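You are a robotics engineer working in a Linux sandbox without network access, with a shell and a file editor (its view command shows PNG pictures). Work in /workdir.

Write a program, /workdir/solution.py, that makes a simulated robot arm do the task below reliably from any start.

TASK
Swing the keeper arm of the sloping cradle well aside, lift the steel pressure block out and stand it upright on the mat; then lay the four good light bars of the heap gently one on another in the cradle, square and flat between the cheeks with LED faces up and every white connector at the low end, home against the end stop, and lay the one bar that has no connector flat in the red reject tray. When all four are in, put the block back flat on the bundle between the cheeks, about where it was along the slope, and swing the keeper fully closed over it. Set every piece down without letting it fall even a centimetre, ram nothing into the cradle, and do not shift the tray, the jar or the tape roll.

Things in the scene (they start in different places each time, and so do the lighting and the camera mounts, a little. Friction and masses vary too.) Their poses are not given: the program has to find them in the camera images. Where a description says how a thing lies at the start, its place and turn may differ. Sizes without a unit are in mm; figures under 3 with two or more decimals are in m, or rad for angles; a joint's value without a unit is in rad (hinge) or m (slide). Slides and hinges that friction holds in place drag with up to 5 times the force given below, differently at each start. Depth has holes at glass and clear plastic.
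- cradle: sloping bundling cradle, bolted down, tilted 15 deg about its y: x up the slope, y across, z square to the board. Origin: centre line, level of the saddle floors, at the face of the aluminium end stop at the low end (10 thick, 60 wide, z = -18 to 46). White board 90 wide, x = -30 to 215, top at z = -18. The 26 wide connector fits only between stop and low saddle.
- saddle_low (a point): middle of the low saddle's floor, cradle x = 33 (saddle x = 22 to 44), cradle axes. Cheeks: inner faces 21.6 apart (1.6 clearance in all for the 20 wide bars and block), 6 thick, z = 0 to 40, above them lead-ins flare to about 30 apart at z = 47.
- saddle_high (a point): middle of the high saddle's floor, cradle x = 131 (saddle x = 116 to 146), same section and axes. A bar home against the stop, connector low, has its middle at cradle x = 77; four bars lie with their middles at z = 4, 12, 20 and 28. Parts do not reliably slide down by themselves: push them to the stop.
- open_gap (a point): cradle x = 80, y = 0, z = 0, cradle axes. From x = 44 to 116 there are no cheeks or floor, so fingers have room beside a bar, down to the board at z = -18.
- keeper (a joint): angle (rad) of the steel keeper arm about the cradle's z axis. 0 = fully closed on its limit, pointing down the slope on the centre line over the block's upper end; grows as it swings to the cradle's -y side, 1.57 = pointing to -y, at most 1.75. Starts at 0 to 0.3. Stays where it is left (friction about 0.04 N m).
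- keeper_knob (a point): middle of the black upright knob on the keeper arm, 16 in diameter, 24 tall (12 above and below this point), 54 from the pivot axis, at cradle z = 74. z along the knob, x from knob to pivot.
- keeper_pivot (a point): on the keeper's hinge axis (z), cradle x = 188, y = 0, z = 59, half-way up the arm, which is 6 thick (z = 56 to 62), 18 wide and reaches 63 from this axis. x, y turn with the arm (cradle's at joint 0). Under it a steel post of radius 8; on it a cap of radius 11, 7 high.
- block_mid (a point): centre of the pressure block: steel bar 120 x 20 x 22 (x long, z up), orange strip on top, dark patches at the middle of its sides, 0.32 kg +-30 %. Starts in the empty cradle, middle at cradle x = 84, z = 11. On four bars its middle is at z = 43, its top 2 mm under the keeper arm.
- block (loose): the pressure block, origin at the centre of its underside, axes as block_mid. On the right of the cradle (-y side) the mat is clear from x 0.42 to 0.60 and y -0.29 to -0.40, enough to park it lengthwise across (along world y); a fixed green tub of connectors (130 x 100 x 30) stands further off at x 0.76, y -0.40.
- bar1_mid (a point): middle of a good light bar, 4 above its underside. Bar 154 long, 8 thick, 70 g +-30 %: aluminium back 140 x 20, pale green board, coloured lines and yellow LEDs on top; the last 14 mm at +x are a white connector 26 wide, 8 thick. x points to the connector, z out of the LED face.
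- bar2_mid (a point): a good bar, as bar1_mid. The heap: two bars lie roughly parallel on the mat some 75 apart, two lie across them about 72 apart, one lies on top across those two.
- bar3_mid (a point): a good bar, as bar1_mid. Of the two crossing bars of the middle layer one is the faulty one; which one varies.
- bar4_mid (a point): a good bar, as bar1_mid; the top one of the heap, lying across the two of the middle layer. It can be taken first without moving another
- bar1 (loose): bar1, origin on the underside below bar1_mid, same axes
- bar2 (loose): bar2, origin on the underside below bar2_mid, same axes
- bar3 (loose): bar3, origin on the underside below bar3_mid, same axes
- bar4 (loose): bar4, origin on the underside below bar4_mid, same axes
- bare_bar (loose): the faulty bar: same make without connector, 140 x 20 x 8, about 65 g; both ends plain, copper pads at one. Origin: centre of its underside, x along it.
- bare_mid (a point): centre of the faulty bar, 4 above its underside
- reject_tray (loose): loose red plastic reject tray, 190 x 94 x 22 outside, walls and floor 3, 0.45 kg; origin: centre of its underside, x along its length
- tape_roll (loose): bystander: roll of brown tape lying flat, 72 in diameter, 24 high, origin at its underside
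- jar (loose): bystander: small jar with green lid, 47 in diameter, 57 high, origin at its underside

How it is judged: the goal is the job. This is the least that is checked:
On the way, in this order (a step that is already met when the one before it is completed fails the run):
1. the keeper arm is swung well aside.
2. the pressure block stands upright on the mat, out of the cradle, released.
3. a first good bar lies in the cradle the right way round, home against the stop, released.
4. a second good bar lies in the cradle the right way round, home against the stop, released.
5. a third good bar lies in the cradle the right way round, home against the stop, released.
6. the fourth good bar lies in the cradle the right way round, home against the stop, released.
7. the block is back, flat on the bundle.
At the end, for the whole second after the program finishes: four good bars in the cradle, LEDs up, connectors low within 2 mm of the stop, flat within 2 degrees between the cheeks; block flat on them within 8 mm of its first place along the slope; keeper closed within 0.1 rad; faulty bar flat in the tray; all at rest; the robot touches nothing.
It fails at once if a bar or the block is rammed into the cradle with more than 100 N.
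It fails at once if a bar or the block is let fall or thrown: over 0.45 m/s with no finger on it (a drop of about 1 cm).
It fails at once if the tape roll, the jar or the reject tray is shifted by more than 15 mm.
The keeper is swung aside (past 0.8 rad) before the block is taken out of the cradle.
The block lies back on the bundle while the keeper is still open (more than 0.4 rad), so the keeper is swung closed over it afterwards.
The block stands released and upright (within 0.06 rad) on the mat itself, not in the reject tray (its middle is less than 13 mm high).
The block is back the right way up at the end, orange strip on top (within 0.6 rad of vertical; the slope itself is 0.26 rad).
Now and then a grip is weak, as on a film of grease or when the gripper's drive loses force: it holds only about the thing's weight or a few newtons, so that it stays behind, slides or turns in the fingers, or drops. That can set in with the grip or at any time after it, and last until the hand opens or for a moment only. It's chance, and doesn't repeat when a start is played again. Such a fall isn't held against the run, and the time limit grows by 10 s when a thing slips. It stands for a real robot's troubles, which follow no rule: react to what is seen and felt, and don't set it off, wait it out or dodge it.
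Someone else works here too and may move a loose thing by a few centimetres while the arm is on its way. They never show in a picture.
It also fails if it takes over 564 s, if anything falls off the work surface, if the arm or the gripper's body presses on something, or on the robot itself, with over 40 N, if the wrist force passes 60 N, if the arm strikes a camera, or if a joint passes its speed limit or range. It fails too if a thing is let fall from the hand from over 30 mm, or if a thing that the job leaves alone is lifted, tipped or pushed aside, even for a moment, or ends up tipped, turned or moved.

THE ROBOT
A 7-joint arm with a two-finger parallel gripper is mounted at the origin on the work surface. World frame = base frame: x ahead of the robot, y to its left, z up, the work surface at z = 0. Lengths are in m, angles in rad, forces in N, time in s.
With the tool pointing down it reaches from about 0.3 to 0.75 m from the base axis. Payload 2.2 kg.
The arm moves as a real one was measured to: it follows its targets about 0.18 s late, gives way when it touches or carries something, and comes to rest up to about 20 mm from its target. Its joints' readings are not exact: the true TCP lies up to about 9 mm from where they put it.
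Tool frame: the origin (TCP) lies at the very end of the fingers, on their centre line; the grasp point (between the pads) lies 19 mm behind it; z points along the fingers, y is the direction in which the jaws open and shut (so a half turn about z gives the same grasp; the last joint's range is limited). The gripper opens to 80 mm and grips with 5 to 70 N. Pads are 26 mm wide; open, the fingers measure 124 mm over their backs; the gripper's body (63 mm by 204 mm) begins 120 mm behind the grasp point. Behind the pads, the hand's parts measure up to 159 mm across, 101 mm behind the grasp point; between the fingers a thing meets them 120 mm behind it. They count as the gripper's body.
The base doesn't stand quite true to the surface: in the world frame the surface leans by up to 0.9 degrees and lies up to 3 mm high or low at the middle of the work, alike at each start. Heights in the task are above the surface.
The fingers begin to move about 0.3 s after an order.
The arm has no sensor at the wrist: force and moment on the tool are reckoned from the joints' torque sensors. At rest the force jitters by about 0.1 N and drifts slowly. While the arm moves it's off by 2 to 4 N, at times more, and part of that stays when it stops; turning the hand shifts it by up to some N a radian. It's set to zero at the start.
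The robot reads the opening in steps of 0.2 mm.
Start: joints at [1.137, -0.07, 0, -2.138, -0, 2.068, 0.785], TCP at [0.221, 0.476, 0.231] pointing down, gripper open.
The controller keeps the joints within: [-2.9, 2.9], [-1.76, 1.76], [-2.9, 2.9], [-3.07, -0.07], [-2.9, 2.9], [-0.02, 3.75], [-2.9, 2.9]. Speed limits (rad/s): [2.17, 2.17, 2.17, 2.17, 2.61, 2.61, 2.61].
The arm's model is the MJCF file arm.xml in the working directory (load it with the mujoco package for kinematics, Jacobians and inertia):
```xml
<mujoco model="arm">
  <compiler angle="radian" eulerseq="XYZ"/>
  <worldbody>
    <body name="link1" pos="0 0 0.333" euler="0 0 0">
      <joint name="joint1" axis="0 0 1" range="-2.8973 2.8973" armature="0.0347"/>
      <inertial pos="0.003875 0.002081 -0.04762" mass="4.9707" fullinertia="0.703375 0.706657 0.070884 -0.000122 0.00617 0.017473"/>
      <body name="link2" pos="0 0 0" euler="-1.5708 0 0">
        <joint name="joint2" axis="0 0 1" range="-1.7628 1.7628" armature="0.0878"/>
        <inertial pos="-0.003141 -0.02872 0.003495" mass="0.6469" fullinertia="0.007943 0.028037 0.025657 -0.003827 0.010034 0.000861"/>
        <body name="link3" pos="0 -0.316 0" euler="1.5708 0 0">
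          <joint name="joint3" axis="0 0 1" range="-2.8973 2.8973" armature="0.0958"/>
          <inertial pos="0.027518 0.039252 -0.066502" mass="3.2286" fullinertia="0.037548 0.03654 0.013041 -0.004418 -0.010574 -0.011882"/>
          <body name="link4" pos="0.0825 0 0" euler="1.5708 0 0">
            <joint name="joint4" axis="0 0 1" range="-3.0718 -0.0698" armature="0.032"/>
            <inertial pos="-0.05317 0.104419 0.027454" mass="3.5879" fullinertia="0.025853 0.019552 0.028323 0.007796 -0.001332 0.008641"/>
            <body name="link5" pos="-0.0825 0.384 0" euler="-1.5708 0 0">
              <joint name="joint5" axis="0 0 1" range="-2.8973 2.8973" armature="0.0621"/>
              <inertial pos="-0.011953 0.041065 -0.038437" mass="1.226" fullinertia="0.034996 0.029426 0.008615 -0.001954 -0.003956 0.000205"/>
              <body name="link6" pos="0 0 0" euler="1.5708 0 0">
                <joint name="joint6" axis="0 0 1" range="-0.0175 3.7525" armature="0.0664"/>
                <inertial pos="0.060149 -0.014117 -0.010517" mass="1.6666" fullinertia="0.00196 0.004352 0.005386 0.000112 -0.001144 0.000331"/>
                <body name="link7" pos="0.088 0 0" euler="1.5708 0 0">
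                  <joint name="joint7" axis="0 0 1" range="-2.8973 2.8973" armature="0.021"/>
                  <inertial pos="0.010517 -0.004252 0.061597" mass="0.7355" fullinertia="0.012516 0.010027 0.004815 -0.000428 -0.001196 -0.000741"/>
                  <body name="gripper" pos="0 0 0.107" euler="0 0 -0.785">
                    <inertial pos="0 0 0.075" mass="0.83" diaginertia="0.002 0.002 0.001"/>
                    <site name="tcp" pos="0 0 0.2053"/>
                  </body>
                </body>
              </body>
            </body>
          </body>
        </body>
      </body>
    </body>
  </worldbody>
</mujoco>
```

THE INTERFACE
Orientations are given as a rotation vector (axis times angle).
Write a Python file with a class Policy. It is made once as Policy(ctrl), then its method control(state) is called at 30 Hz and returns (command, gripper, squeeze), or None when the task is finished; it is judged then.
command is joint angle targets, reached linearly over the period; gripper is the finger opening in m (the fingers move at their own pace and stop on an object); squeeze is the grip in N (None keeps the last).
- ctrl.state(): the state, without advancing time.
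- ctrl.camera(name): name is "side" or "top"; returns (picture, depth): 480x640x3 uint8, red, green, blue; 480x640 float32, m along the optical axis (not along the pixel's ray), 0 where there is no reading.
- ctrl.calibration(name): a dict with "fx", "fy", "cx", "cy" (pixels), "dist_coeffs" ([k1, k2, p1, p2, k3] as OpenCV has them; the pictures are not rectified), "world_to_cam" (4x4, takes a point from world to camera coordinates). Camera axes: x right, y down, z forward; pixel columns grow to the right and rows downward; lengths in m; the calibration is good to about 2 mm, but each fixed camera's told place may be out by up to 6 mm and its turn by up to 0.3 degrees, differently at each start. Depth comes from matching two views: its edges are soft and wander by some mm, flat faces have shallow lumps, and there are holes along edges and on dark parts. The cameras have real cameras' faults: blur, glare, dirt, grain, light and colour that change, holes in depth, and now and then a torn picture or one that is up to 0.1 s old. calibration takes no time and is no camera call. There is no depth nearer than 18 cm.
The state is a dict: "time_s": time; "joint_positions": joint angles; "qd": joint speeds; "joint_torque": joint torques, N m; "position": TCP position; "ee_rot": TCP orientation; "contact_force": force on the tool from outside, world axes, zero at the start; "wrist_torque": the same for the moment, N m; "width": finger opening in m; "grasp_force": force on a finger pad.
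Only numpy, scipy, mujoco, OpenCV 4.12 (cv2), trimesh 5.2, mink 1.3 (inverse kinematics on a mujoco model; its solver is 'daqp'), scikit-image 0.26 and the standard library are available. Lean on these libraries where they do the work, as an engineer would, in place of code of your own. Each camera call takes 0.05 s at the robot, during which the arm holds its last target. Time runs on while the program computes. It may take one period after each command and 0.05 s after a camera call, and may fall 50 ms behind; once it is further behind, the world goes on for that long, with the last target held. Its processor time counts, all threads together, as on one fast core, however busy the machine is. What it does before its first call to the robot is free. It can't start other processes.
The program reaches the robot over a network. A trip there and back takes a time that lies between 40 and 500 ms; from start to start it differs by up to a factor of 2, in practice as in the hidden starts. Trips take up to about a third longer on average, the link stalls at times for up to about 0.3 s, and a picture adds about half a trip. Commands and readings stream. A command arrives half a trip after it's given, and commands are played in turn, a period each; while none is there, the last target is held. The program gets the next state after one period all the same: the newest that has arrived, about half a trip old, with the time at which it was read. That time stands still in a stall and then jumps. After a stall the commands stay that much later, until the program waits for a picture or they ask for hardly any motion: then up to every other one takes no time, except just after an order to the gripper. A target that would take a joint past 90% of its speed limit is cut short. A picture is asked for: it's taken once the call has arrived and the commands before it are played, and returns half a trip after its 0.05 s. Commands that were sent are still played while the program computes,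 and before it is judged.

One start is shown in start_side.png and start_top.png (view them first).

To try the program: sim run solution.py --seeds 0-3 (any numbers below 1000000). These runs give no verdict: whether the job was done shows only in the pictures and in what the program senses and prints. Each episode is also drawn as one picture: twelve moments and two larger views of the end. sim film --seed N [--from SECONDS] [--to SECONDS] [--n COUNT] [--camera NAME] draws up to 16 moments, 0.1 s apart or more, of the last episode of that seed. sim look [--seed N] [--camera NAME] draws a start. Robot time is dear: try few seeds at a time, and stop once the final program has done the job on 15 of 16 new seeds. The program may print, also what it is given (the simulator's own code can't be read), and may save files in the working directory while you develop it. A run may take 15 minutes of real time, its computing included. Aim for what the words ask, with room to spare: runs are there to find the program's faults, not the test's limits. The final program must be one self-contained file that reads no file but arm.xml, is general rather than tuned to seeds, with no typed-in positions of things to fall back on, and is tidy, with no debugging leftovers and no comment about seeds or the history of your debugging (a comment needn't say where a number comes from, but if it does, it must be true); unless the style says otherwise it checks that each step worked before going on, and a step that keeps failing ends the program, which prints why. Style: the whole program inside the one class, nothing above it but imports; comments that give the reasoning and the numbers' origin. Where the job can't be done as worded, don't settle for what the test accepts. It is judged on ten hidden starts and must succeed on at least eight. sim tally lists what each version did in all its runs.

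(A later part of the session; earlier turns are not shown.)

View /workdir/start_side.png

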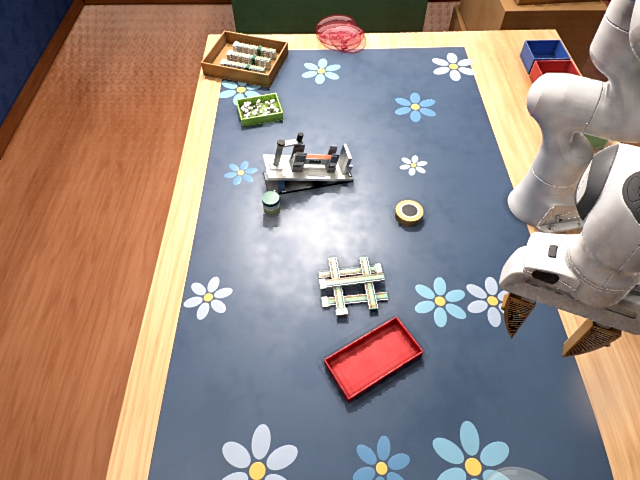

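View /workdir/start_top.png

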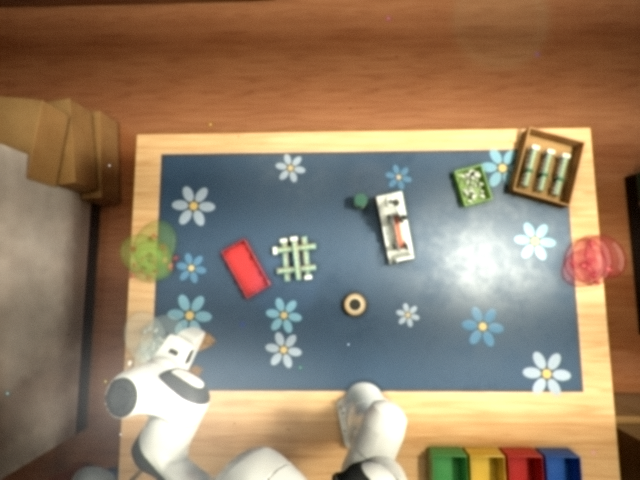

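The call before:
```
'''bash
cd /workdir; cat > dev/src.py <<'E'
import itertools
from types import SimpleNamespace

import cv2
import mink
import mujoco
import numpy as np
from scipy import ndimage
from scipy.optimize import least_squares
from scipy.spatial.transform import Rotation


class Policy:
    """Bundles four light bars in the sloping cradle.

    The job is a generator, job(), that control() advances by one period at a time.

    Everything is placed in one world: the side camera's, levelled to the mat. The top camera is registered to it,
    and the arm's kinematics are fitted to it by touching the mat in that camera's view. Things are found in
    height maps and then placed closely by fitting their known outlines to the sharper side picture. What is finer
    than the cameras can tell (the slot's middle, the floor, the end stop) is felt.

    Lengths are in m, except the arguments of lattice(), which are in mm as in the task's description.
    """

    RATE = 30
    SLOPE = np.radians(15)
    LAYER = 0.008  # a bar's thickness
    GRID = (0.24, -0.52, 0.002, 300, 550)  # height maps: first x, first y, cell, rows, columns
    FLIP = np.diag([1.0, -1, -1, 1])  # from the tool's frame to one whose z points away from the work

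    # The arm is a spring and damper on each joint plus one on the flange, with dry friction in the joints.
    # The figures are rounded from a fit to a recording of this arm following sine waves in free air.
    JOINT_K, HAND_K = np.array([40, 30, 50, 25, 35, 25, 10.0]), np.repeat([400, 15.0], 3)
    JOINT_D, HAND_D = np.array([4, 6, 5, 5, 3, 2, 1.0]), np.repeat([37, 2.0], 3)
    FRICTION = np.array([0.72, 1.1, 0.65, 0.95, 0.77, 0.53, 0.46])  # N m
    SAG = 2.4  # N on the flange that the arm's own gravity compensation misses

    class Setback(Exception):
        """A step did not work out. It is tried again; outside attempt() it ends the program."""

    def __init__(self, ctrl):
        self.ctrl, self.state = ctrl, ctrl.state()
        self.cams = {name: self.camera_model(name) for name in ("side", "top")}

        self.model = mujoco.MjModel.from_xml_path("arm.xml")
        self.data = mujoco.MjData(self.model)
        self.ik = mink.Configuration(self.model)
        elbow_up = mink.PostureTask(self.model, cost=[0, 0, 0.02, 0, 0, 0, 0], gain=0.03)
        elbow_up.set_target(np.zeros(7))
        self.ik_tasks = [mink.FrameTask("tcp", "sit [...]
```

        self.level_camera(side)
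        self.level_camera(top)
        self.register_top(side, top)
        self.set_scene(side, top)
        self.cradle = self.find_cradle()
        self.tidy = self.scene.from_above
        self.note("cradle", self.cradle[:3, 3], self.heading(self.cradle), self.lag)  # DEV

    def calibrate(self):
        """Readings and cameras each err by up to a centimetre. Touching the mat in the side camera's view ties them."""
        bar = self.find_bar(True, True)
        if bar is None:
            raise self.Setback("no bars are to be seen")
        heap, cradle = bar.pose[:3, 3], self.apply(self.cradle, (0.08, 0, 0))
        sightings, touches, spots = [], [], []
        self.opening = 0.04
        # Three touches that span the work; the last two places are spares.
        for near in (heap + (0, 0.1, 0), (0.3, 0), cradle + (0.05, 0, 0), heap, cradle):
            spots.append(self.free_spot(near, 0.065, spots[-2:]))
            unsure = 0.012 if touches else 0.028
            yield from self.travel(self.facing_camera(spots[-1] + (0, 0, 0.08)), 0.19)
            if not (yield from self.glide((self.facing_camera(spots[-1] + (0, 0, unsure)), 0.05), until=self.touching)):
                yield from self.settle(0.002, 2)
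                yield from self.glide((self.facing_camera(spots[-1] - (0, 0, unsure)), 0.011), until=self.touching)
            yield from self.hold(0.1)
            pixel = self.find_fingertips(self.shoot("side"))
            if self.touching() and abs(self.hand()[2, 3]) < 0.7 * unsure and pixel is not None:
                sightings.append((self.state["joint_positions"], pixel))
                touches.append(self.state["joint_positions"])
                self.fit_kinematics(sightings, touches)
            if len(touches) == 3:
                break
        else:
            raise self.Setback("the fingertips could not be both seen and felt on the mat")
        # One more sighting, where it matters most.
        yield from self.travel(self.facing_camera(cradle + (0, 0, 0.135)), 0.19)
        yield from self.rest()
        pixel = self.find_fingertips(self.shoot("side"))
        if pixel is not None:
            self.fit_kinematics(sightings + [(self.state["joint_positions"], pixel)], touches)

    def facing_camera(self, xyz):
        """The pose that shows the side camera both fingers edge on."""
        sight = self.cams["side"].pose[:3, 3] - xyz
        return self.pose_at(self.frame(xyz, np.arctan2(sight[1], sight[0])), yaw=np.pi / 2)

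    def find_fingertips(self, side):
        """The pixel at which the side picture shows the point between the fingertips, or None."""
        half = self.state["width"] * 500
        # A finger is a 26 mm wide wedge; its profile (height, thickness) was measured in side pictures.
        profile = ((0, 0), (0, 2.2), (-15, 9.9), (-35, 19.5), (-55, 27.5), (-55, 0))
        fingers = [np.vstack([self.lattice((-13, 13), [s * (half + y)], [z]) for z, y in profile]) for s in (-1, 1)]
        T, across = self.tcp(), side.cam.pose[:3, :2]

        def orange(view):
            return view.rgb[..., 0] - view.rgb[..., 2]

        def place(x):
            return self.frame(across @ x) @ T

        def lower(points):
            return points[:, 2] > -0.05

        steps = np.arange(-0.026, 0.027, 0.002)
        start = self.best_contrast(side, orange, fingers, place, itertools.product(steps, steps), lower)
        fit = self.fit_outline(side, orange, fingers, lambda x: place(start + x), (0.005, 0.005), lower, 2.0, False)
        self.note("fingers", start + fit.x, fit.support, fit=fit)  # DEV
        return self.project(side.cam, fit.pose[None, :3, 3])[0] if fit.support > 0.75 else None

    def fit_kinematics(self, sightings, touches):
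        """Fits the base's shift and turn, and the errors of joint readings 2 to 6, and writes them into the model."""
        spread = np.repeat([0.01, 0.005], [6, 5])
        tips = self.lattice((-13, 13), (-20, 20), (0,))

        def misfit(x):
            turn = Rotation.from_rotvec(x[3:6])
            self.model.body("link1").pos = x[:3] + turn.apply((0, 0, 0.333))
            self.model.body("link1").quat = turn.as_quat(scalar_first=True)
            self.model.qpos0[1:6] = -x[6:]
            # A sighting is good to about 0.3 pixels, a touch to 0.5 mm; a touch also presses about 0.5 mm in.
            seen = [self.project(self.cams["side"], self.tcp(q)[None, :3, 3])[0] - pixel for q, pixel in sightings]
            felt = [self.apply(self.tcp(q), tips)[:, 2].min() + 0.0005 for q in touches]
            return np.r_[np.ravel(seen) / 0.3, np.array(felt) / 0.0005, x / spread]

        best = least_squares(misfit, np.zeros(11), x_scale=spread).x
        misfit(best)
        self.note("kin", best * 1000, misfit(best)[:-11])  # DEV
        self.pose = self.pose_at(self.tcp(self.q) @ self.FLIP, yaw=self.pose[5])

    def check_grip(self):
        """Sees how the piece really sits in the fingers: it may have slid or turned. Says whether it was seen."""
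        piece, side = self.held, self.shoot("side")
        hand = self.hand()

        def moved(along, across, up, tilt):
            return self.frame((along, across, up), 0, tilt) @ piece.grip

        def beside_fingers(points):
            return abs(points[:, 0]) > 0.022

        # A small miss up or down the picture is the hand's error across, which feel_slot() has allowed for.
        fit = self.fit_outline(side, piece.image, piece.shape, lambda x: hand @ moved(x[0], x[1], 0, x[2]),
                               (0.004, 0.002, 0.03), beside_fingers, 2.5)
        self.note("grip", fit.x * 1000, fit.support, fit.end_support, fit.seen, fit=fit)  # DEV
        if fit.support > 0.7 and fit.end_support > 0.5 and abs(fit.x[1]) < 0.0045 and not piece.__dict__.get("unsure"):
            piece.grip = moved(fit.x[0], 0, 0, fit.x[2])
            return True
        starts = list(itertools.product(np.arange(-0.033, 0.034, 0.003), np.arange(-0.012, 0.009, 0.004),
                                        np.arange(-0.6, 0.61, 0.05)))
        options = []
        for turn in (0, np.pi) if piece.__dict__.get("unsure") else (0,):
            def place(x):
                return hand @ moved(x[0], 0, x[1], x[2]) @ self.frame((0, 0, 0), turn)

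            start = self.best_contrast(side, piece.image, piece.shape, place, starts, beside_fingers)
            fit = self.fit_outline(side, piece.image, piece.shape, lambda x: place(start + x), (0.004, 0.003, 0.05),
                                   beside_fingers, 2.5)
            connector = self.blueness(side, fit.pose, 70) - self.blueness(side, fit.pose, -70)
            options.append((fit.support + fit.end_support + 2 * np.clip(connector, -0.3, 0.3), fit))
            self.note("grip2", (start + fit.x) * 1000, fit.support, fit.end_support, connector, fit=fit)  # DEV
        fit = max(options, key=lambda option: option[0])[1]
        if fit.support > 0.5:
            piece.grip = np.linalg.inv(hand) @ fit.pose
        return fit.support > 0.5

    # ------------------------------------------------------------------ feeling

    def force(self):
        return np.mean(self.forces, axis=0)

    def pressed(self, limit):
        """A test for glide(): has the force on the hand changed by `limit` newtons since now?"""
        before = self.force()
        return lambda: np.linalg.norm(self.force() - before) > limit

    def touching(self):
        """Open fingers read no pad force at all until they touch something."""
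        return self.state["grasp_force"] > 0.25

    def jaws(self, opening, squeeze=None):
        """Orders the fingers, and waits until they have stopped."""
        self.opening, self.squeeze = opening, squeeze or self.squeeze
        start = self.state["width"]
        yield from self.hold(self.lag + 0.3)
        for k in range(20):
            before = self.state
            yield from self.hold(0.1)
            width = self.state["width"]
            begun = abs(width - start) > 0.002 or abs(width - opening) < 0.002 or k > 8
            if begun and self.state["time_s"] > before["time_s"] + 0.05 and abs(width - before["width"]) < 3e-4:
                return

    def lean(self, force, seconds):
        """Builds up a steady force at the fingertips."""
        for self.push in np.linspace(self.push, force, round(seconds * self.RATE)):
            yield from self.drive(self.q)

    def sway(self, swing):
        centre = self.pose
        for pose in centre + swing, centre - swing, centre:
            yield from self.glide((pose, 0.03))
            yield from self.hold(0.25, self.slid)
        yield from self.rest()

    def adopt_pose(self):
        """Takes the place where the hand has come to rest as its pose, so that it stores no spring force."""
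        self.pose, self.q = self.reached(), np.array(self.state["joint_positions"])
        self.push = np.zeros(3)

    # ------------------------------------------------------------------ moving the arm
    # A hand pose is (x, y, z, tilt about x, tilt about y, yaw); with no tilt the fingers point down.

    @staticmethod
    def tool_frame(pose):
        T = np.eye(4)
        turn = Rotation.from_rotvec([pose[3], pose[4], 0]) * Rotation.from_euler("ZX", [pose[5], np.pi])
        T[:3, :3], T[:3, 3] = turn.as_matrix(), pose[:3]
        return T

    def pose_at(self, T, offset=(0, 0, 0), yaw=None):
        """Hand pose at `offset` in the frame T, fingers along its -z, pads along its x.

        Of the turns that give this grasp, the one nearest to `yaw` is taken, or else the easiest for the wrist.
        """
        axis = np.cross((0, 0, 1), T[:3, 2])
        tilt = axis * np.arccos(np.clip(T[2, 2], -1, 1)) / max(np.linalg.norm(axis), 1e-9)
        own = self.heading(Rotation.from_rotvec(-tilt).as_matrix() @ T[:3, :3])
        near = self.easy_yaw(T[:3, 3]) if yaw is None else yaw
        return np.r_[self.apply(T, offset), tilt[:2], own + np.pi * round((near - own) / np.pi)]

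    @staticmethod
    def easy_yaw(xyz):
        """The yaw that puts the last joint in the middle of its range; the gripper is mounted at 0.785 rad."""
        return np.arctan2(xyz[1], xyz[0]) + 0.785

    def tcp(self, q=None):
        """The tool's frame at the joint angles q (by default the last reading)."""
        self.data.qpos[:] = self.state["joint_positions"] if q is None else q
        mujoco.mj_kinematics(self.model, self.data)
        T = np.eye(4)
        T[:3, :3], T[:3, 3] = self.data.site_xmat[0].reshape(3, 3), self.data.site_xpos[0]
        return T

    def hand(self):
        return self.tcp() @ self.FLIP

    def reached(self):
        return self.pose_at(self.hand(), yaw=self.pose[5])

    def backed_off(self, distance, pose=None):
        pose = self.pose if pose is None else pose
        return pose - np.r_[self.tool_frame(pose)[:3, 2] * distance, 0, 0, 0]

    def travel(self, goal, height, via=(), descend_from=None):
        """Up to `height`, across, and down onto `goal`."""
        up = self.backed_off(max(0.0, height - self.pose[2]))
        over = self.backed_off(max(0.0, (descend_from or height) - goal[2]), goal)
        speed = 0.22 if self.held else 0.32
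        # Turning the hand shifts the force reading by up to some 10 N, so the guard must allow more.
        if (yield from self.glide((up, speed / 2.5), *[(pose, speed) for pose in (*via, over)], (goal, speed / 2),
                                  until=self.pressed(20))):
            raise self.Setback("the hand ran into something")

    def solve(self, pose):
        self.ik.update(self.q)
        self.ik_tasks[0].set_target(mink.SE3.from_matrix(self.tool_frame(pose)))
        for _ in range(2):
            step = mink.solve_ik(self.ik, self.ik_tasks, 1.0, "daqp", 1e-5, limits=self.ik_limits)
            self.ik.integrate_inplace(step, 1.0)
        return self.ik.q

    def glide(self, *legs, until=None):
        """Runs through (pose, speed) legs with rounded corners. Stops early, and says so, if `until()` holds."""
        path = [self.pose]
        for pose, speed in legs:
            step = pose - path[-1]
            # At the end of the last joint's range the elbow swings to make up the turn, twice as fast as the hand.
            strained = max(abs(p[5] - self.easy_yaw(p)) for p in (pose, path[-1])) > 2.75
            seconds = max(np.linalg.norm(step[:3]) / speed, np.linalg.norm(step[3:]) / (0.6 if strained else 1.3))
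            path += list(np.linspace(path[-1], pose, int(seconds * self.RATE) + 2)[1:])
        fastest = np.linalg.norm(np.diff(path, axis=0) * np.repeat([1, 0.25], 3), axis=1).max() * self.RATE
        ramp = int(np.interp(fastest, (0.02, 0.3), (4, 11)))
        window = np.hanning(2 * ramp + 1)
        path = np.pad(path, ((ramp, ramp), (0, 0)), "edge")
        trail = [self.q]
        for pose in ndimage.convolve1d(path, window / window.sum(), 0, mode="nearest")[1:]:
            if until and until():
                return True
            self.pose = pose
            yield from self.drive(self.solve(pose))
            trail.append(self.q)
        last_bit = self.q - trail[max(0, len(trail) - 2 * ramp - 6)]
        self.slid = np.sign(last_bit) * (abs(last_bit) > 0.004)
        return False

    def impedance(self):
        """Stiffness and damping in joint space at the wanted posture, and the Jacobians of flange and fingertips."""
        self.tcp(self.q)
        mujoco.mj_comPos(self.model, self.data)
        flange, tip = np.zeros((6, 7)), np.zeros((3, 7))
        mujoco.mj_jacBody(self.model, self.data, flange[:3], flange[3:], self.model.body("gripper").id)
        mujoco.mj_jacSite(self.model, self.data, tip, None, 0)
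        return (np.diag(self.JOINT_K) + flange.T * self.HAND_K @ flange,
                np.diag(self.JOINT_D) + flange.T * self.HAND_D @ flange, flange, tip)

    def drive(self, q, way=None):
        """One period: sets the target off q by as much as the soft arm needs to really get to q.

        The link is too slow for feedback, so this is fed forward. `way` says which way each joint is to
        break free of its friction; by default that follows the motion, and at rest friction holds the arm.
        """
        speed = (q - self.q) * self.RATE
        accel = np.clip((speed - self.speed) * self.RATE, -4, 4)
        self.q, self.speed = q, speed
        way = np.clip(speed / 0.002, -1, 1) if way is None else way
        K, D, flange, tip = self.impedance()
        mujoco.mj_makeM(self.model, self.data)
        torque = np.zeros(7)
        mujoco.mj_mulM(self.model, self.data, torque, accel)
        torque += D @ speed + self.friction * way + self.bias
        torque += flange[2] * self.SAG + tip[2] * self.load + tip.T @ self.push
        low, high = self.model.jnt_range.T
        self.command = np.clip(q + np.linalg.solve(K, torque), low + 0.03, high - 0.03)
        yield
        self.forces = self.forces[1:] + [self.state["contact_force"]]
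        if self.held and self.state["width"] < 0.006:
            self.held, self.load = None, 0.0
            raise self.Setback("the piece slipped out of the fingers")

    def hold(self, seconds, way=None):
        for _ in range(round(seconds * self.RATE)):
            yield from self.drive(self.q, way)

    def rest(self):
        """Waits until the last command has been played, and the readings show the arm still."""
        yield from self.hold(self.lag)
        for _ in range(10):
            before = self.state
            yield from self.hold(0.1)
            if (self.state["time_s"] > before["time_s"] + 0.05  # a stalled link repeats its last reading
                    and abs(self.state["joint_positions"] - before["joint_positions"]).max() < 5e-4):
                return

    def settle(self, within, tries=4):
        """In free air: nudges the hand onto its pose, and learns from each miss what the joints need."""
        for _ in range(tries):
            yield from self.rest()
            miss, off = self.q - self.state["joint_positions"], self.reached() - self.pose
            if self.load > 1:  # the block's weight is not known well, and is no lesson for the empty arm
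                self.load = np.clip(self.load - 700 * off[2], 2, 4.3)
            else:
                # The torque that a sliding joint lacked is put down half to its friction and half to a bias.
                lacked = 0.45 * np.clip(self.impedance()[0] @ miss, -0.8, 0.8) * abs(self.slid)
                self.bias = np.clip(self.bias + lacked, -1.5, 1.5)
                self.friction = np.clip(self.friction + lacked * self.slid, 0.5 * self.FRICTION, 1.5 * self.FRICTION)
            self.slid = np.zeros(7)
            if np.linalg.norm(off[:3]) < within and np.linalg.norm(off[3:]) < within * 10:
                return
            self.slid = np.sign(miss) * (abs(miss) > 3e-4)
            yield from self.hold(0.45, self.slid)
        yield from self.rest()

    # ------------------------------------------------------------------ finding things

    def survey(self):
        """Draws the hand back towards the base, out of both cameras' way, and looks at everything."""
        y = np.clip(self.pose[1], -0.1, 0.15)
        easy = self.easy_yaw((0.3, y))
        yield from self.travel(np.array([0.3, y, 0.2, 0, 0, np.clip(self.pose[5], easy - 1.5, easy + 1.5)]), 0.19)
        self.set_scene(self.shoot("side", 2), self.shoot("top", 2))

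    def set_scene(self, side, top):
        self.scene = SimpleNamespace(side=side, top=top, heights=self.height_map(side, top)[0],
                                     from_above=self.height_map(top)[0], faces=None)

    def free_spot(self, near, room, avoid=()):
        """The spot nearest to `near` that has `room` of bare mat around it, is in easy reach and can be seen."""
        centres = self.cell_centres()
        heights = cv2.blur(self.scene.from_above, (5, 5))
        to_any, to_tall = (cv2.distanceTransform((heights < h).astype(np.uint8), cv2.DIST_L2, 3) * self.GRID[2]
                           for h in (0.006, 0.11))
        # The gripper's body reaches 102 mm out, and is lower than the keeper when the fingers are on the mat.
        ok = (to_any > room) & (to_tall > 0.125)
        radius = np.linalg.norm(centres, axis=2)
        ok &= (radius > 0.38) & (radius < 0.72) & (centres[..., 0] > 0.33) & (abs(centres[..., 1]) < 0.42)
        for spot in avoid:
            ok &= np.linalg.norm(centres - spot, axis=2) > 0.2
        spots = centres[::4, ::4][ok[::4, ::4]]
        screens = cv2.dilate(heights, np.ones((31, 31)))
        for rise in np.arange(0.02, 0.17, 0.01):
            sight = self.cams["side"].pose[:3, 3] - spots
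            spots = spots[self.sample(screens.T, self.cells(spots + sight * rise / sight[:, 2:])) < rise]
        if not len(spots):
            raise self.Setback("there is no free spot on the mat")
        return spots[np.argmin(np.linalg.norm(spots[:, :2] - near[:2], axis=1))]

    def blobs(self, mask):
        """Smallest rectangles round the patches of a mask on the grid: centre, length, width, heading."""
        labels, _ = ndimage.label(mask)
        centres = self.cell_centres()[..., :2].astype(np.float32)
        for k in 1 + np.flatnonzero(np.bincount(labels.ravel())[1:] > 100):
            centre, (a, b), angle = cv2.minAreaRect(centres[labels == k] * 1000)
            yield np.array(centre) / 1000, max(a, b) / 1000, min(a, b) / 1000, np.radians(angle + 90 * (b > a))

    def find_cradle(self):
        side, heights = self.scene.side, self.scene.from_above

        def heights_at(T, points):
            return self.sample(heights.T, self.cells(self.apply(T, points)))

        # The board is 245 x 90 mm; all but its lowest end is higher than tray, tape and heap.
        found = [b for b in self.blobs(ndimage.binary_opening(heights > 0.028, iterations=7))
                 if 0.16 < b[1] < 0.28 and 0.075 < b[2] < 0.115]
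        if not found:
            raise self.Setback("the cradle is not to be seen")
        centre, length, _, yaw = min(found, key=lambda b: abs(b[2] - 0.09))
        rims = self.lattice(range(0, 70, 4), (-36, 36), (0,))
        yaw = max((yaw, yaw + np.pi), key=lambda a: np.median(heights_at(self.frame((*centre, 0), a), rims)))
        high_end = self.apply(self.frame((*centre, 0), yaw), (length / 2, 0, 0))
        T = self.frame(high_end, yaw, self.SLOPE) @ self.frame((-0.215, 0, 0.018))
        rims += (0.1, 0, -0.018)
        T[2, 3] += np.median(heights_at(T, rims) - self.apply(T, rims)[:, 2])

        board = [self.lattice((-122.5, 122.5), (-45, 45), (-26, -18))]  # its thickness is as judged from pictures
        middle = self.frame((0.0925, 0, 0))
        clouds = self.cloud(side), self.cloud(self.scene.top)
        for reach in (5, 3, 2):
            # Height from the bare strip of board beside the saddles, place and turn from the board's outline.
            for cloud, share in zip(clouds, (1, 0.5)):
                p = self.apply(np.linalg.inv(T), cloud)
                bare = (abs(p[:, 0] - 0.11) < 0.09) & (abs(p[:, 1] - 0.034) < 0.005) & (abs(p[:, 2] + 0.018) < 0.012)
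                T[2, 3] += share * (np.median(p[bare, 2]) + 0.018) / np.cos(self.SLOPE)
            # From the side the saddles and the stop cover the board's far edge, but for its upper end.
            fit = self.fit_lying(side, self.paleness, board, T @ middle, reach,
                                 lambda p: (p[:, 1] > 0.025) | (p[:, 0] > 0.0575))
            T = fit.pose @ np.linalg.inv(middle)
        self.note("board", fit.support, fit=fit)  # DEV
        if fit.support < 0.6:
            raise self.Setback("the cradle's outline does not fit")
        return T

    def knob_place(self, angle):
        """The keeper's knob in the cradle's frame, at the given opening angle."""
        return self.frame((0.188, 0, 0.074), angle) @ self.frame((-0.054, 0, 0))

    def find_keeper(self):
        """The keeper's opening angle: where on its arc the side picture shows the black knob."""
        def darkness(view):
            return -view.rgb.max(2)

        def place(x):
            return self.cradle @ self.knob_place(x[0])

        side, angles = self.scene.side, np.arange(-0.1, 1.85, 0.02)
        inside = self.lattice((-4, 0, 4), (-4, 0, 4), (-6, -2, 2, 6, 10))
        start = min(angles, key=lambda a: self.colours(side, self.apply(place([a]), inside)).max(1).mean())
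        rim = np.arange(8) * np.pi / 4
        knob = [np.vstack([self.lattice([8 * np.cos(a)], [8 * np.sin(a)], (-12, 12)) for a in rim])]
        fit = self.fit_outline(side, darkness, knob, lambda x: place(start + x), (0.15,), reach=2.0)
        self.note("keeper", start, start + fit.x[0], fit.support, fit=fit)  # DEV
        return start + fit.x[0]

    def find_tray(self):
        floor = self.cell_centres() + (0, 0, 0.011)  # at half the tray's height
        # Glare can wash the red out in one camera, but hardly in both.
        for view in self.scene.top, self.scene.side:
            rgb = self.colours(view, floor.reshape(-1, 3)).reshape(floor.shape)
            red = ndimage.binary_opening(rgb[..., 0] > 1.25 * rgb[..., 1:].max(2), iterations=3)
            for centre, length, width, yaw in self.blobs(red):
                if 0.17 < length < 0.22 and 0.075 < width < 0.125:
                    rough = self.frame((*centre, 0), yaw)
                    fit = self.fit_tray(self.scene.side, rough)
                    self.note("findtray", fit.pose[:3, 3], fit.support, fit=fit)  # DEV
                    return fit.pose if fit.support > 0.5 else rough
        raise self.Setback("the tray is not to be seen")

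    def fit_tray(self, side, T):
        return self.fit_lying(side, self.redness, [self.lattice((-95, 95), (-47, 47), (0, 22))], T, reach=4)

    def in_tray(self):
        """Pose of a bar that lies flat on the tray's floor, or None: it is what is not red there."""
        tray = self.find_tray()
        points = self.apply(tray, self.lattice(range(-86, 87, 2), range(-38, 39, 2), (11,)))
        rgb = self.colours(self.scene.top, points)
        points = points[rgb[:, 1] > 0.85 * rgb[:, 0]]
        self.note("intray", len(points))  # DEV
        if len(points) < 300:  # a bar covers 700 of the points
            return None
        middle = np.median(points, axis=0)
        along = np.linalg.svd(points - middle, full_matrices=False)[2][0]
        face, _ = self.top_face(self.scene.heights, self.frame(middle, np.arctan2(along[1], along[0])), 52)
        self.note("intray", face[:3, 3], face[2, 0])  # DEV
        return face

    def bare_bar_is_rejected(self):
        face = self.in_tray()
        return face is not None and face[2, 3] < 0.0155 and abs(face[2, 0]) < 0.07

    def bar_in_tray(self, rejected):
        """A bar that slipped into the tray, or lies askew in it."""
        face = None if rejected else self.in_tray()
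        return None if face is None else self.read_bar(face)

    def ridges(self, heights, allowed):
        """Frames on the strips, about a bar wide and long, that stand above both their sides; the clearest first."""
        cell, centres = self.GRID[2], self.cell_centres()
        size = int(np.hypot(*heights.shape))
        best, best_yaw = np.zeros_like(heights), np.zeros_like(heights)
        for degrees in range(0, 180, 4):
            turn = cv2.getRotationMatrix2D((heights.shape[1] / 2, heights.shape[0] / 2), degrees, 1)
            turn[:, 2] += (size - np.array(heights.shape[::-1])) / 2
            strip = cv2.blur(cv2.warpAffine(heights, turn, (size, size)), (5, 5))
            left, right = (np.roll(strip, round(side / cell), 1) for side in (-0.019, 0.019))
            # A step has one high side, so it is no ridge. Clipping keeps a short tall thing from passing for one.
            rise = np.minimum(strip - (left + right) / 2, strip - np.maximum(left, right) + 0.004)
            score = 0.8 * np.clip(rise, -0.006, 0.006) + 0.2 * np.clip(rise, 0, 0.012)
            score = cv2.warpAffine(cv2.blur(score, (1, round(0.138 / cell))), turn, heights.shape[::-1],
                                   flags=cv2.WARP_INVERSE_MAP | cv2.INTER_LINEAR)
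            best_yaw[score > best] = -np.radians(degrees)
            best = np.maximum(best, score)
        best *= allowed
        found = []
        while len(found) < 24 and best.max() > 0.0028:
            at = np.unravel_index(best.argmax(), best.shape)
            found.append(self.frame(centres[at], best_yaw[at]))
            local = self.apply(np.linalg.inv(found[-1]), centres)
            alike = abs(np.sin(best_yaw - best_yaw[at])) < 0.45
            best[alike & (abs(local[..., 0]) < 0.12) & (abs(local[..., 1]) < 0.016)] = 0
        return found

    def top_face(self, heights, T, half_length):
        """Lifts and tilts a ridge's frame onto its top face. Also tells how far anything on it stands out."""
        along = np.arange(-half_length, half_length + 1, 4)
        points = self.apply(self.frame(T[:3, 3], self.heading(T)), self.lattice(along, (-3, 0, 3), (0,)))
        profile = self.sample(heights.T, self.cells(points)).reshape(-1, 3).mean(1)
        fit = least_squares(lambda x: profile - x[0] * along / 1000 - x[1], (0, np.median(profile)),
                            loss="soft_l1", f_scale=0.001)
        return (self.frame((*T[:2, 3], fit.x[1]), self.heading(T), np.arctan(fit.x[0])),
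                ndimage.uniform_filter1d(fit.fun, 3).max())

    def on_cradle(self, margin):
        """The cells within `margin` of the cradle's board."""
        local = self.apply(np.linalg.inv(self.frame(self.cradle[:3, 3], self.heading(self.cradle))), self.cell_centres())
        return (abs(local[..., 0] - 0.094) < 0.119 + margin) & (abs(local[..., 1]) < 0.045 + margin)

    def faces(self):
        """Top faces of the bar-like things in reach beside the cradle on which nothing lies, with their colours."""
        if self.scene.faces is None:
            self.scene.faces = []
            allowed = (np.linalg.norm(self.cell_centres(), axis=2) < 0.79) & ~self.on_cradle(0.008)
            for ridge in self.ridges(self.scene.heights, allowed):
                face, lump = self.top_face(self.scene.heights, ridge, 48)
                middle_line = self.apply(face, self.lattice(range(-40, 41, 4), (0,), (0,)))
                colour = np.median(self.colours(self.scene.top, middle_line), 0)
                self.note("face", face[:3, 3], face[2, 0], lump, colour)  # DEV
                if lump < 0.0045:
                    self.scene.faces.append((face, colour))
        return sorted(self.scene.faces, key=lambda f: -f[0][2, 3])

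    def find_bar(self, good, bare):
        """The highest free bar of the kinds wanted that has its green face up."""
        for face, (red, green, blue) in self.faces():
            if green > max(red, blue) * 1.02:
                bar = self.read_bar(face)
                if bar and (good if bar.good else bare) and not self.is_in_tray(bar):
                    return bar
        return None

    def is_in_tray(self, bar):
        beside = self.colours(self.scene.top, self.apply(bar.pose, self.lattice(range(-50, 51, 10), (-19, 19), (0,))))
        return np.mean(beside[:, 0] > 1.25 * beside[:, 1]) > 0.8

    def read_bar(self, face):
        """Tells which kind of bar a ridge is and which way it points, and fits it; None if it is no bar."""
        height = face[2, 3] + 0.001  # soft depth edges take about this much off a narrow strip
        if abs(face[2, 0]) < 0.045 and height < 0.028:  # lying level, on the mat or on one or two bars
            face = self.frame((*face[:2, 3], self.LAYER * max(1, round(height / self.LAYER))), self.heading(face))
        T = self.fit_line(self.bar(face @ self.frame((0, 0, -self.LAYER)), False))
        options = []
        for bar in self.bar(T, False), self.bar(T, True), self.bar(T @ self.frame((0, 0, 0), np.pi), True):
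            fit = self.fit_ends(bar)
            bar.pose = fit.pose
            # In pictures a connector is 25 to 55 % bluer than the board, and a plain end about as blue as it.
            front, back = (np.mean([self.blueness(view, fit.pose, x) for view in (self.scene.side, self.scene.top)])
                           for x in ((70, -70) if bar.good else (63, -63)))
            wrong = (max(0, 0.3 - front) if bar.good else abs(front)) + abs(back)
            options.append((fit.support + fit.end_support - 3 * min(wrong, 0.4), fit, bar))
        score, fit, bar = max(options, key=lambda option: option[0])
        self.note("bar", bar.good, bar.pose[:3, 3], self.heading(bar.pose), height, np.array([o[0] for o in options]), fit.support, fit=fit)  # DEV
        return bar if score > 0.5 and fit.support > 0.5 else None

    def blueness(self, view, T, x):
        """How much bluer a bar's top is at x (mm) than along its board, as a share."""
        patch = self.colours(view, self.apply(T, self.lattice((x - 2, x, x + 2), (-5, 0, 5), (8,))))
        board = self.colours(view, self.apply(T, self.lattice(range(-50, 50, 4), (-3, 3), (8,))))
        return patch[:, 2].mean() / np.median(board[:, 2]) - 1

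    def find_block(self):
        """The block, if it stands upright on the mat."""
        for face, (red, green, _) in self.faces():
            if red > 1.1 * green and 0.016 < face[2, 3] < 0.027 and abs(face[2, 0]) < 0.06:
                block = self.block(self.frame((*face[:2, 3], 0), self.heading(face)))
                block.pose = self.fit_line(block)
                fit = self.fit_ends(block)
                self.note("block", fit.pose[:3, 3], face[:3, 3], fit.support, fit=fit)  # DEV
                if fit.support > 0.5:
                    block.pose = fit.pose
                    return block
        return None

    def slot_face(self):
        """The frame on top of whatever lies in the cradle's open gap, in the cradle's frame."""
        middle = self.cradle @ self.frame((0.08, 0, 0.02))
        face = np.linalg.inv(self.cradle) @ self.top_face(self.scene.from_above, middle, 24)[0]
        self.note("slotface", face[:3, 3] * 1000, face[2, 0])  # DEV
        return face

    def lies_in_slot(self, top):
        """Is the cradle filled flat up to the height `top`? In doubt, more pictures bring the depth's noise down."""
        def miss():
            face = self.slot_face()
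            return max(abs(face[2, 3] - top) / 0.004, abs(face[2, 0]) / 0.11)

        if 0.7 < miss() < 1.6:
            self.set_scene(self.scene.side, self.shoot("top", 5))
        return miss() < 1

    def block_on_bundle(self):
        if not self.lies_in_slot(4 * self.LAYER + 0.022):
            return None
        block = self.block(self.cradle @ self.frame((self.block_x, 0, 4 * self.LAYER)), in_cradle=True)
        fit = self.fit_ends(block)
        along = self.apply(np.linalg.inv(self.cradle), fit.pose[:3, 3])[0]
        self.note("onbundle", along, self.block_x, fit.support, fit=fit)  # DEV
        block.pose = self.slot @ self.frame((along, 0, 4 * self.LAYER))
        return block if fit.support > 0.4 else None

    def block_is_back(self):
        block = self.block_on_bundle()
        return block is not None and abs(self.apply(np.linalg.inv(self.slot), block.pose[:3, 3])[0] - self.block_x) < 0.005

    def stray(self, piece):
        """Finds a piece that has come to lie askew on the cradle, by what has changed since all was well there."""
        change = np.clip(self.scene.from_above - self.tidy, 0, 0.03) * self.on_cradle(0.06)
        ridges = self.ridges(change.astype(np.float32), self.on_cradle(0.01))
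        if not ridges:
            return None
        face = self.top_face(self.scene.from_above, ridges[0], 40)[0]
        local = np.linalg.inv(self.cradle) @ face
        self.note("stray", local[:3, 3], local[:3, 0])  # DEV
        if abs(local[1, 3]) < 0.008 and abs(local[1, 0]) < 0.1:  # between the cheeks: fingers fit only in the gap
            face = self.cradle @ self.slot_face() @ self.frame((0, 0, 0), np.pi)
        piece.pose, piece.in_cradle, piece.unsure = face @ self.frame((0, 0, -piece.height)), True, True
        return piece

    # ------------------------------------------------------------------ fitting shapes to outlines

    @staticmethod
    def paleness(view):
        """The mat is blue, so pale things stand out best in the red channel."""
        return view.rgb[..., 0]

    @staticmethod
    def redness(view):
        return view.rgb[..., 0] - view.rgb[..., 1]

    def outline(self, cam, parts, T):
        """Points on the silhouette of convex parts (in their own frame), and outward normals in the picture."""
        corners = [self.project(cam, self.apply(T, part)).astype(np.float32) for part in parts]
        hulls = [cv2.convexHull(c, returnPoints=False).ravel() for c in corners]
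        points, normals = [], []
        for k, (part, pixels, hull) in enumerate(zip(parts, corners, hulls)):
            for a, b in zip(hull, np.roll(hull, -1)):
                edge = pixels[b] - pixels[a]
                length = np.linalg.norm(edge)
                count, normal = int(length / 1.2), np.array([edge[1], -edge[0]]) / max(length, 1e-6)
                for u in (np.arange(count) + 0.5) / max(count, 1):
                    outside = tuple(map(float, pixels[a] + u * edge + normal))
                    if all(cv2.pointPolygonTest(corners[j][hulls[j]], outside, False) < 0
                           for j in range(len(parts)) if j != k):
                        points.append(part[a] + u * (part[b] - part[a]))
                        normals.append(normal)
        return np.array(points), np.array(normals)

    def best_contrast(self, view, shade, parts, place, candidates, keep):
        """A coarse search: of the candidate parameters for `place`, those that put the outline on the best edges."""
        image, candidates = shade(view), np.array(list(candidates), float)
        points, normals = self.outline(view.cam, parts, place(np.zeros(candidates.shape[1])))
        points, normals = points[keep(points)], normals[keep(points)]
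        placed = np.vstack([self.apply(place(x), points) for x in candidates])
        pixels = self.project(view.cam, placed).reshape(len(candidates), -1, 2)
        fall = self.sample(image, pixels - 1.2 * normals) - self.sample(image, pixels + 1.2 * normals)
        return candidates[np.clip(fall, -40, 80).sum(1).argmax()]

    def fit_outline(self, view, shade, parts, place, spread, keep=None, reach=3.0, may_hide=True):
        """Fits a shape that is brighter than its surroundings in the image `shade(view)`.

        `place(x)` is its pose for the parameters x, which are expected within about `spread` of 0. `keep(points)`
        picks the trustworthy part of the outline, and edges are sought within `reach` pixels of it. The result's
        `support` is the share of the visible outline that lies on an edge, `end_support` the same for the ends.
        """
        # Two more parameters take up glare: it stretches a shape (a share of its length) and swells it (pixels).
        image, x, spread = shade(view), np.zeros(len(spread) + 2), np.r_[spread, 0.012, 0.3]
        points, normals = self.outline(view.cam, parts, place(x[:-2]))
        use = ~(may_hide & self.hidden(view, self.apply(place(x[:-2]), points)))
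        if keep:
            use &= keep(points)
        if use.sum() < 12:
            return SimpleNamespace(pose=place(x[:-2]), x=x[:-2], support=0.0, end_support=0.0,
                                   seen=0.0,  # DEV
                                   )
        points, normals = points[use], normals[use]

        def pixels(x):
            return self.project(view.cam, self.apply(place(x[:-2]), points * (1 + x[-2], 1, 1))) + x[-1] * normals

        def misses(x):
            return np.sum((pixels(x) - edges) * normals, axis=1)

        for span in (reach, reach * 0.7, 1.5, 1.2):
            steps = np.arange(-span, span + 0.01, 0.1)
            line, step = pixels(x)[:, None] + steps[:, None] * normals[:, None], 0.8 * normals[:, None]
            fall = self.sample(image, line - step) - self.sample(image, line + step)
            best = fall.argmax(1)
            edges, strength = line[np.arange(len(best)), best], fall.max(1)
            # Faint edges count less, and a best at the end of the search line is no edge.
            weight = np.clip(strength / max(np.percentile(strength, 60), 25), 0, 1) * (abs(steps[best]) < span - 0.15)
            x = least_squares(lambda x: np.r_[weight * misses(x) / 0.5, x / spread], x, x_scale=spread,
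                              loss="soft_l1", max_nfev=8).x
        good = (weight > 0.4) & (abs(misses(x)) < 0.8)
        ends = abs(points[:, 0]) > abs(np.vstack(parts)[:, 0]).max() - 1e-6
        return SimpleNamespace(pose=place(x[:-2]), x=x[:-2], support=good.mean(),
                               seen=use.mean(), dbg=(pixels(x), good, view.rgb),  # DEV
                               end_support=good[ends].mean() if ends.any() else 0.0)

    def fit_lying(self, view, shade, parts, T, reach=3.0, keep=None):
        """Fits the place and the turn of a thing whose height and tilt are known."""
        def place(x):
            return self.frame(T[:3, 3] + (x[0], x[1], 0), x[2]) @ self.frame(-T[:3, 3]) @ T

        return self.fit_outline(view, shade, parts, place, (0.006, 0.006, 0.08), keep, reach)

    def fit_line(self, piece):
        """Puts a piece on its line by its long edges alone."""
        return self.fit_lying(self.scene.side, piece.image, piece.shape, piece.pose,
                              keep=lambda points: abs(points[:, 0]) < 0.045).pose

    def fit_ends(self, piece):
        """Fits a piece whose line is known, but whose place along it is not."""
        def place(x):
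            return piece.pose @ self.frame((x[0], 0, 0))

        length = abs(np.vstack(piece.shape)[:, 0]).max()
        shift = self.best_contrast(self.scene.side, piece.image, piece.shape, place,
                                   np.arange(-0.02, 0.0201, 0.001)[:, None],
                                   lambda points: abs(points[:, 0]) > length - 0.0145)
        return self.fit_lying(self.scene.side, piece.image, piece.shape, place(shift), reach=2.0)

    # ------------------------------------------------------------------ pictures

    def camera_model(self, name):
        cal = self.ctrl.calibration(name)
        K = np.array([[cal["fx"], 0, cal["cx"]], [0, cal["fy"], cal["cy"]], [0, 0, 1]])
        dist = np.asarray(cal["dist_coeffs"], float)
        pixels = np.mgrid[:640, :480].T.reshape(-1, 1, 2).astype(float)
        rays = np.dstack([cv2.undistortPoints(pixels, K, dist).reshape(480, 640, 2), np.ones((480, 640))])
        return SimpleNamespace(K=K, dist=dist, rays=rays, pose=np.linalg.inv(cal["world_to_cam"]))

    def shoot(self, name, count=1):
        """Merged pictures of a still scene. Depth lumps differ from picture to picture, so they average out."""
        shots = [self.ctrl.camera(name) for _ in range(count)]
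        self.state = self.ctrl.state()
        depths = np.array([depth for _, depth in shots])
        return SimpleNamespace(cam=self.cams[name],
                               rgb=np.median([rgb for rgb, _ in shots], axis=0).astype(np.float32),
                               depth=depths.sum(0) / np.maximum((depths > 0).sum(0), 1))

    def cloud(self, view):
        seen = view.depth > 0
        return self.apply(view.cam.pose, view.cam.rays[seen] * view.depth[seen, None])

    def project(self, cam, points):
        """As cv2.projectPoints for these lenses, which have no tangential terms, but without its costly Jacobian."""
        local = self.apply(np.linalg.inv(cam.pose), points)
        flat = local[:, :2] / local[:, 2:]
        r2 = np.sum(flat ** 2, axis=1, keepdims=True)
        k1, k2, _, _, k3 = cam.dist
        return flat * (1 + r2 * (k1 + r2 * (k2 + r2 * k3))) * np.diag(cam.K)[:2] + cam.K[:2, 2]

    @staticmethod
    def sample(image, pixels):
        return ndimage.map_coordinates(image, [pixels[..., 1], pixels[..., 0]], order=1, mode="nearest")

    def colours(self, view, points):
        pixels = self.project(view.cam, points)
        return np.stack([self.sample(view.rgb[..., c], pixels) for c in range(3)], axis=-1)

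    def hidden(self, view, points):
        """Which points have something well in front of them in the picture, or within two pixels of them."""
        nearest = cv2.erode(np.where(view.depth > 0, view.depth, 9).astype(np.float32), np.ones((5, 5)))
        distance = self.apply(np.linalg.inv(view.cam.pose), points)[:, 2]
        return self.sample(nearest, self.project(view.cam, points)) < distance - 0.035

    def cells(self, points):
        x0, y0, cell = self.GRID[:3]
        return (np.asarray(points)[..., :2] - (x0, y0)) / cell

    def cell_centres(self):
        x0, y0, cell, rows, columns = self.GRID
        return np.dstack([*(np.mgrid[:rows, :columns] * cell + [[[x0]], [[y0]]]), np.zeros((rows, columns))])

    def height_map(self, *views):
        """Heights over the mat, and where they are known. What is higher than the keeper is the arm."""
        points = np.vstack([self.cloud(view) for view in views])
        points = points[(points[:, 2] > -0.02) & (points[:, 2] < 0.17)]
        shape = self.GRID[3:]
        count, total = (ndimage.gaussian_filter(np.histogram2d(*self.cells(points).T, shape,
                                                               [(-0.5, n - 0.5) for n in shape], weights=w)[0], 1.1)
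                        for w in (None, points[:, 2]))
        known = count > 0.08
        return np.where(known, total / np.maximum(count, 1e-6), 0).astype(np.float32), known

    def level_camera(self, view):
        """Moves the camera's told pose so that the mat it sees lies at z = 0."""
        points = self.cloud(view)
        points = points[(abs(points[:, 0] - 0.55) < 0.28) & (abs(points[:, 1]) < 0.5) & (abs(points[:, 2]) < 0.03)]
        A = np.c_[points[:, :2], np.ones(len(points))]
        mat = np.ones(len(points), bool)
        for _ in range(6):
            a, b, c = plane = np.linalg.lstsq(A[mat], points[mat, 2], rcond=None)[0]
            off = points[:, 2] - A @ plane
            mat = abs(off) < 2.5 * off[mat].std()
        fix = self.frame((0, 0, -c))
        fix[:3, :3] = Rotation.from_rotvec([-b, a, 0]).as_matrix()
        view.cam.pose = fix @ view.cam.pose

    def register_top(self, side, top):
        """Slides and turns the top camera until its height map agrees with the side camera's."""
        (side_map, side_known), (top_map, top_known) = self.height_map(side), self.height_map(top)
        both = cv2.erode((side_known & top_known).astype(np.uint8), np.ones((3, 3)))
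        _, warp = cv2.findTransformECC(np.clip(top_map, 0, 0.03), np.clip(side_map, 0, 0.03),
                                       np.eye(2, 3, dtype=np.float32), cv2.MOTION_EUCLIDEAN,
                                       (cv2.TERM_CRITERIA_COUNT, 30, 0), both, 7)
        corner, cell = self.frame((*self.GRID[:2], 0)), self.GRID[2]
        shift = self.frame((warp[1, 2] * cell, warp[0, 2] * cell, 0), np.arctan2(warp[0, 1], warp[0, 0]))
        top.cam.pose = corner @ shift @ np.linalg.inv(corner) @ top.cam.pose

    # ------------------------------------------------------------------ geometry

    @staticmethod
    def frame(xyz, yaw=0.0, rise=0.0):
        """4x4 pose whose x axis heads along `yaw` and climbs by the angle `rise`."""
        c, s, cr, sr = np.cos(yaw), np.sin(yaw), np.cos(rise), np.sin(rise)
        return np.array([[c * cr, -s, -c * sr, xyz[0]], [s * cr, c, -s * sr, xyz[1]], [sr, 0, cr, xyz[2]], [0, 0, 0, 1]])

    @staticmethod
    def apply(T, points):
        return np.asarray(points, float) @ T[:3, :3].T + T[:3, 3]

    @staticmethod
    def heading(T):
        return np.arctan2(T[1, 0], T[0, 0])

    @staticmethod
    def lattice(xs, ys, zs):
        """All combinations of the coordinates, given in mm; two of each are a box's corners."""
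        return np.array(list(itertools.product(xs, ys, zs)), float) / 1000
E
python - <<'E'
from dev.ed import *
sub('dev/src.py',('piece.__dict__.get("unsure")','piece.unsure'),
("height=self.LAYER, tip_height=0.001, squeeze=30, weight=0.7)","height=self.LAYER, tip_height=0.001, squeeze=30, weight=0.7, unsure=False)"),
("squeeze=50, weight=3.1)","squeeze=50, weight=3.1, unsure=False)"),
('''support=0.0, end_support=0.0,
                                   seen=0.0,  # DEV
                                   )''','support=0.0, end_support=0.0)'),(" fit.seen,",""),("seen=use.mean(), ",""),
("self.slot is None and self.lies_in_slot(0.022)","self.lies_in_slot(0.022)"),("first_time","from_slot"),
("self.cradle = self.find_cradle()","self.cradle = self.slot = self.find_cradle()"))
E
cat > dev/hooks.py <<'E'


import os, pickle, time, traceback
np.set_printoptions(precision=3, suppress=True, linewidth=200)
Base = Policy
class Tap:
    def __init__(s, c, d): s.c, s.d, s.n = c, d, 0
    def state(s): return s.c.state()
    def calibration(s, n): return s.c.calibration(n)
    def camera(s, n):
        r = s.c.camera(n); s.n += 1
        with open(f'{s.d}/p{s.n:03d}.pkl', 'wb') as f: pickle.dump((n, r[0], (r[1]*1e4).astype(np.uint16), s.c.state()), f)
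        return r
class Policy(Base):
    def __init__(s, ctrl):
        cal = {n: ctrl.calibration(n) for n in ('side', 'top')}
        s.id = '%04d' % (int(abs(cal['side']['world_to_cam'][0, 3])*1e5) % 10000); print('ID', s.id)
        d = f'data/run_{s.id}'; os.makedirs(d, exist_ok=True)
        for f in os.listdir(d): os.remove(d+'/'+f)
        s.f = open(d+'/log.pkl', 'wb'); pickle.dump(('cal', cal), s.f); s.tag = ''; s.txt = open(d+'/log.txt', 'w')
        super().__init__(Tap(ctrl, d))
    def note(s, name, *a, fit=None):
        s.tag = name
        print('%.1f' % s.state['time_s'], name, *[('%.4g' % x if isinstance(x, float) else x) for x in a], file=s.txt, flush=True)
        if fit is not None and hasattr(fit, 'dbg'):
            px, gd, rgb = fit.dbg; c = np.clip(((px.min(0)+px.max(0))/2-(60, 50)).astype(int), 0, (520, 380))
            pickle.dump(('fit', name, s.state['time_s'], (px-c, gd, 0), rgb[c[1]:c[1]+100, c[0]:c[0]+120].astype(np.uint8)), s.f)
    def control(s, st):
        try: r = super().control(st)
        except Exception: print(traceback.format_exc()); r = None
        pickle.dump(('st', dict(st, ref=s.pose.copy(), act=s.reached(), open=s.opening, tag=s.tag)), s.f)
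        if r is None: print('fr', s.friction, 'bias', s.bias)
        if r is None or s.tag != getattr(s, 'tag0', ''):
            s.tag0 = s.tag; pickle.dump(('ctx', {n: c.pose for n, c in s.cams.items()}, s.cradle), s.f); s.f.flush()
        return r
E
cat > dev/build.sh <<'E'
cd /workdir; cat dev/src.py dev/hooks.py > dbg.py; grep -v '# DEV$' dev/src.py > solution.py
E
sed -i "s#data/run_{id}.pkl#data/run_{id}/log.pkl#" dev/view.py; mkdir -p old; mv dev/p_*.py old/; mv data/run_*.pkl old/; sh dev/build.sh; df -h . | tail -1
cat > dev/dry.py <<'E'
import os,sys; sys.path.insert(0,'.'); os.environ['OMP_NUM_THREADS']='1'
from v import *
src=open('dbg.py').read().replace("data/run_","/tmp/run_"); exec(src)
s=open('dev/mock.py').read(); exec(s[s.index('class Arm'):s.index('def test')])
class Ct(Arm):
    def __init__(s,d): super().__init__(0,.1); s.dd=d; s.i=0; s.w=.08; s.gf=0; s.wc=.08
    def calibration(s,n): return s.dd['cal_'+n]
    def camera(s,n): s.i+=1; s.t+=.8; return s.dd[n][s.i%6]
    def state(s): return dict(time_s=s.t,joint_positions=s.d.qpos.copy(),width=max(s.wc,.0175 if s.wc==0 else 0),grasp_force=float(s.d.site_xpos[0,2]<0 and s.t>1 and s.t<60),contact_force=np.zeros(3))
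c=Ct(load(int(sys.argv[1]))); P=Policy(c)
P.find_fingertips=lambda side:P.project(side.cam,P.tcp()[None,:3,3])[0]
P.check_grip=(lambda f:lambda:(f(),True)[1])(P.check_grip)
def job():
    P.first_look(); yield from P.calibrate()
    for f in (lambda:P.set_keeper(1.5,2),P.take_block_out,P.sort_bars,lambda:P.bar_to_tray(P.find_bar(1,1)),lambda:P.push_home_again(1),lambda:P.block_to_cradle(P.block(P.frame((.45,-.35,0),1.5),True)),P.put_block_back):
        try: yield from f()
        except P.Setback as e: print('SB',e)
    print(P.bare_bar_is_rejected(),P.block_is_back()); P.tidy=P.tidy*0; P.stray(P.bar(None,True))
P.steps=job()
while (r:=P.control(c.state())) is not None: c.step(r[0]); c.wc=r[1]
print(c.t,c.vm)
E
time python dev/dry.py 1; grep -e slotface -e tray -e stray /tmp/run_*/log.txt | tail
```

```text
/dev/vda        252G  2.3G   79G   3% /
ID 6069
SB the block will not come out onto the mat
At 245 s: the fingers slid along the bar.
At 280 s: the fingers slid along the bar.
At 315 s: the fingers slid along the bar.
At 350 s: the fingers slid along the bar.
At 384 s: the fingers slid along the bar.
At 418 s: the fingers slid along the bar.
At 452 s: the fingers slid along the bar.
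At 486 s: the fingers slid along the bar.
At 520 s: the fingers slid along the bar.
SB the bars keep going wrong
SB the fingers slid along the bar
SB the block is not to be seen, or not upright
False False
Done.
fr [0.811 0.968 0.634 0.907 0.825 0.619 0.496] bias [ 0.139 -0.344  0.266  0.495 -0.088  0.081 -0.053]
586.5666666667712 1.568459262779629
493.6 slotface [80.292  0.    21.09 ] -0.05234
535.3 findtray [0.361 0.398 0.   ] 0.9231
541.3 tray [ 0.261 -0.004  0.635] 0.8959 0.8795
586.6 slotface [80.292  0.    21.09 ] -0.05234
586.6 slotface [80.292  0.    21.09 ] -0.05234
586.6 findtray [0.361 0.398 0.   ] 0.9231
586.6 intray 0
586.6 slotface [80.292  0.    21.09 ] -0.05234
586.6 slotface [80.292  0.    21.09 ] -0.05234
586.6 stray [ 0.161  0.027 -0.016] [-0.991 -0.118  0.061]

real	0m46.647s
user	0m48.093s
sys	0m4.859s
```

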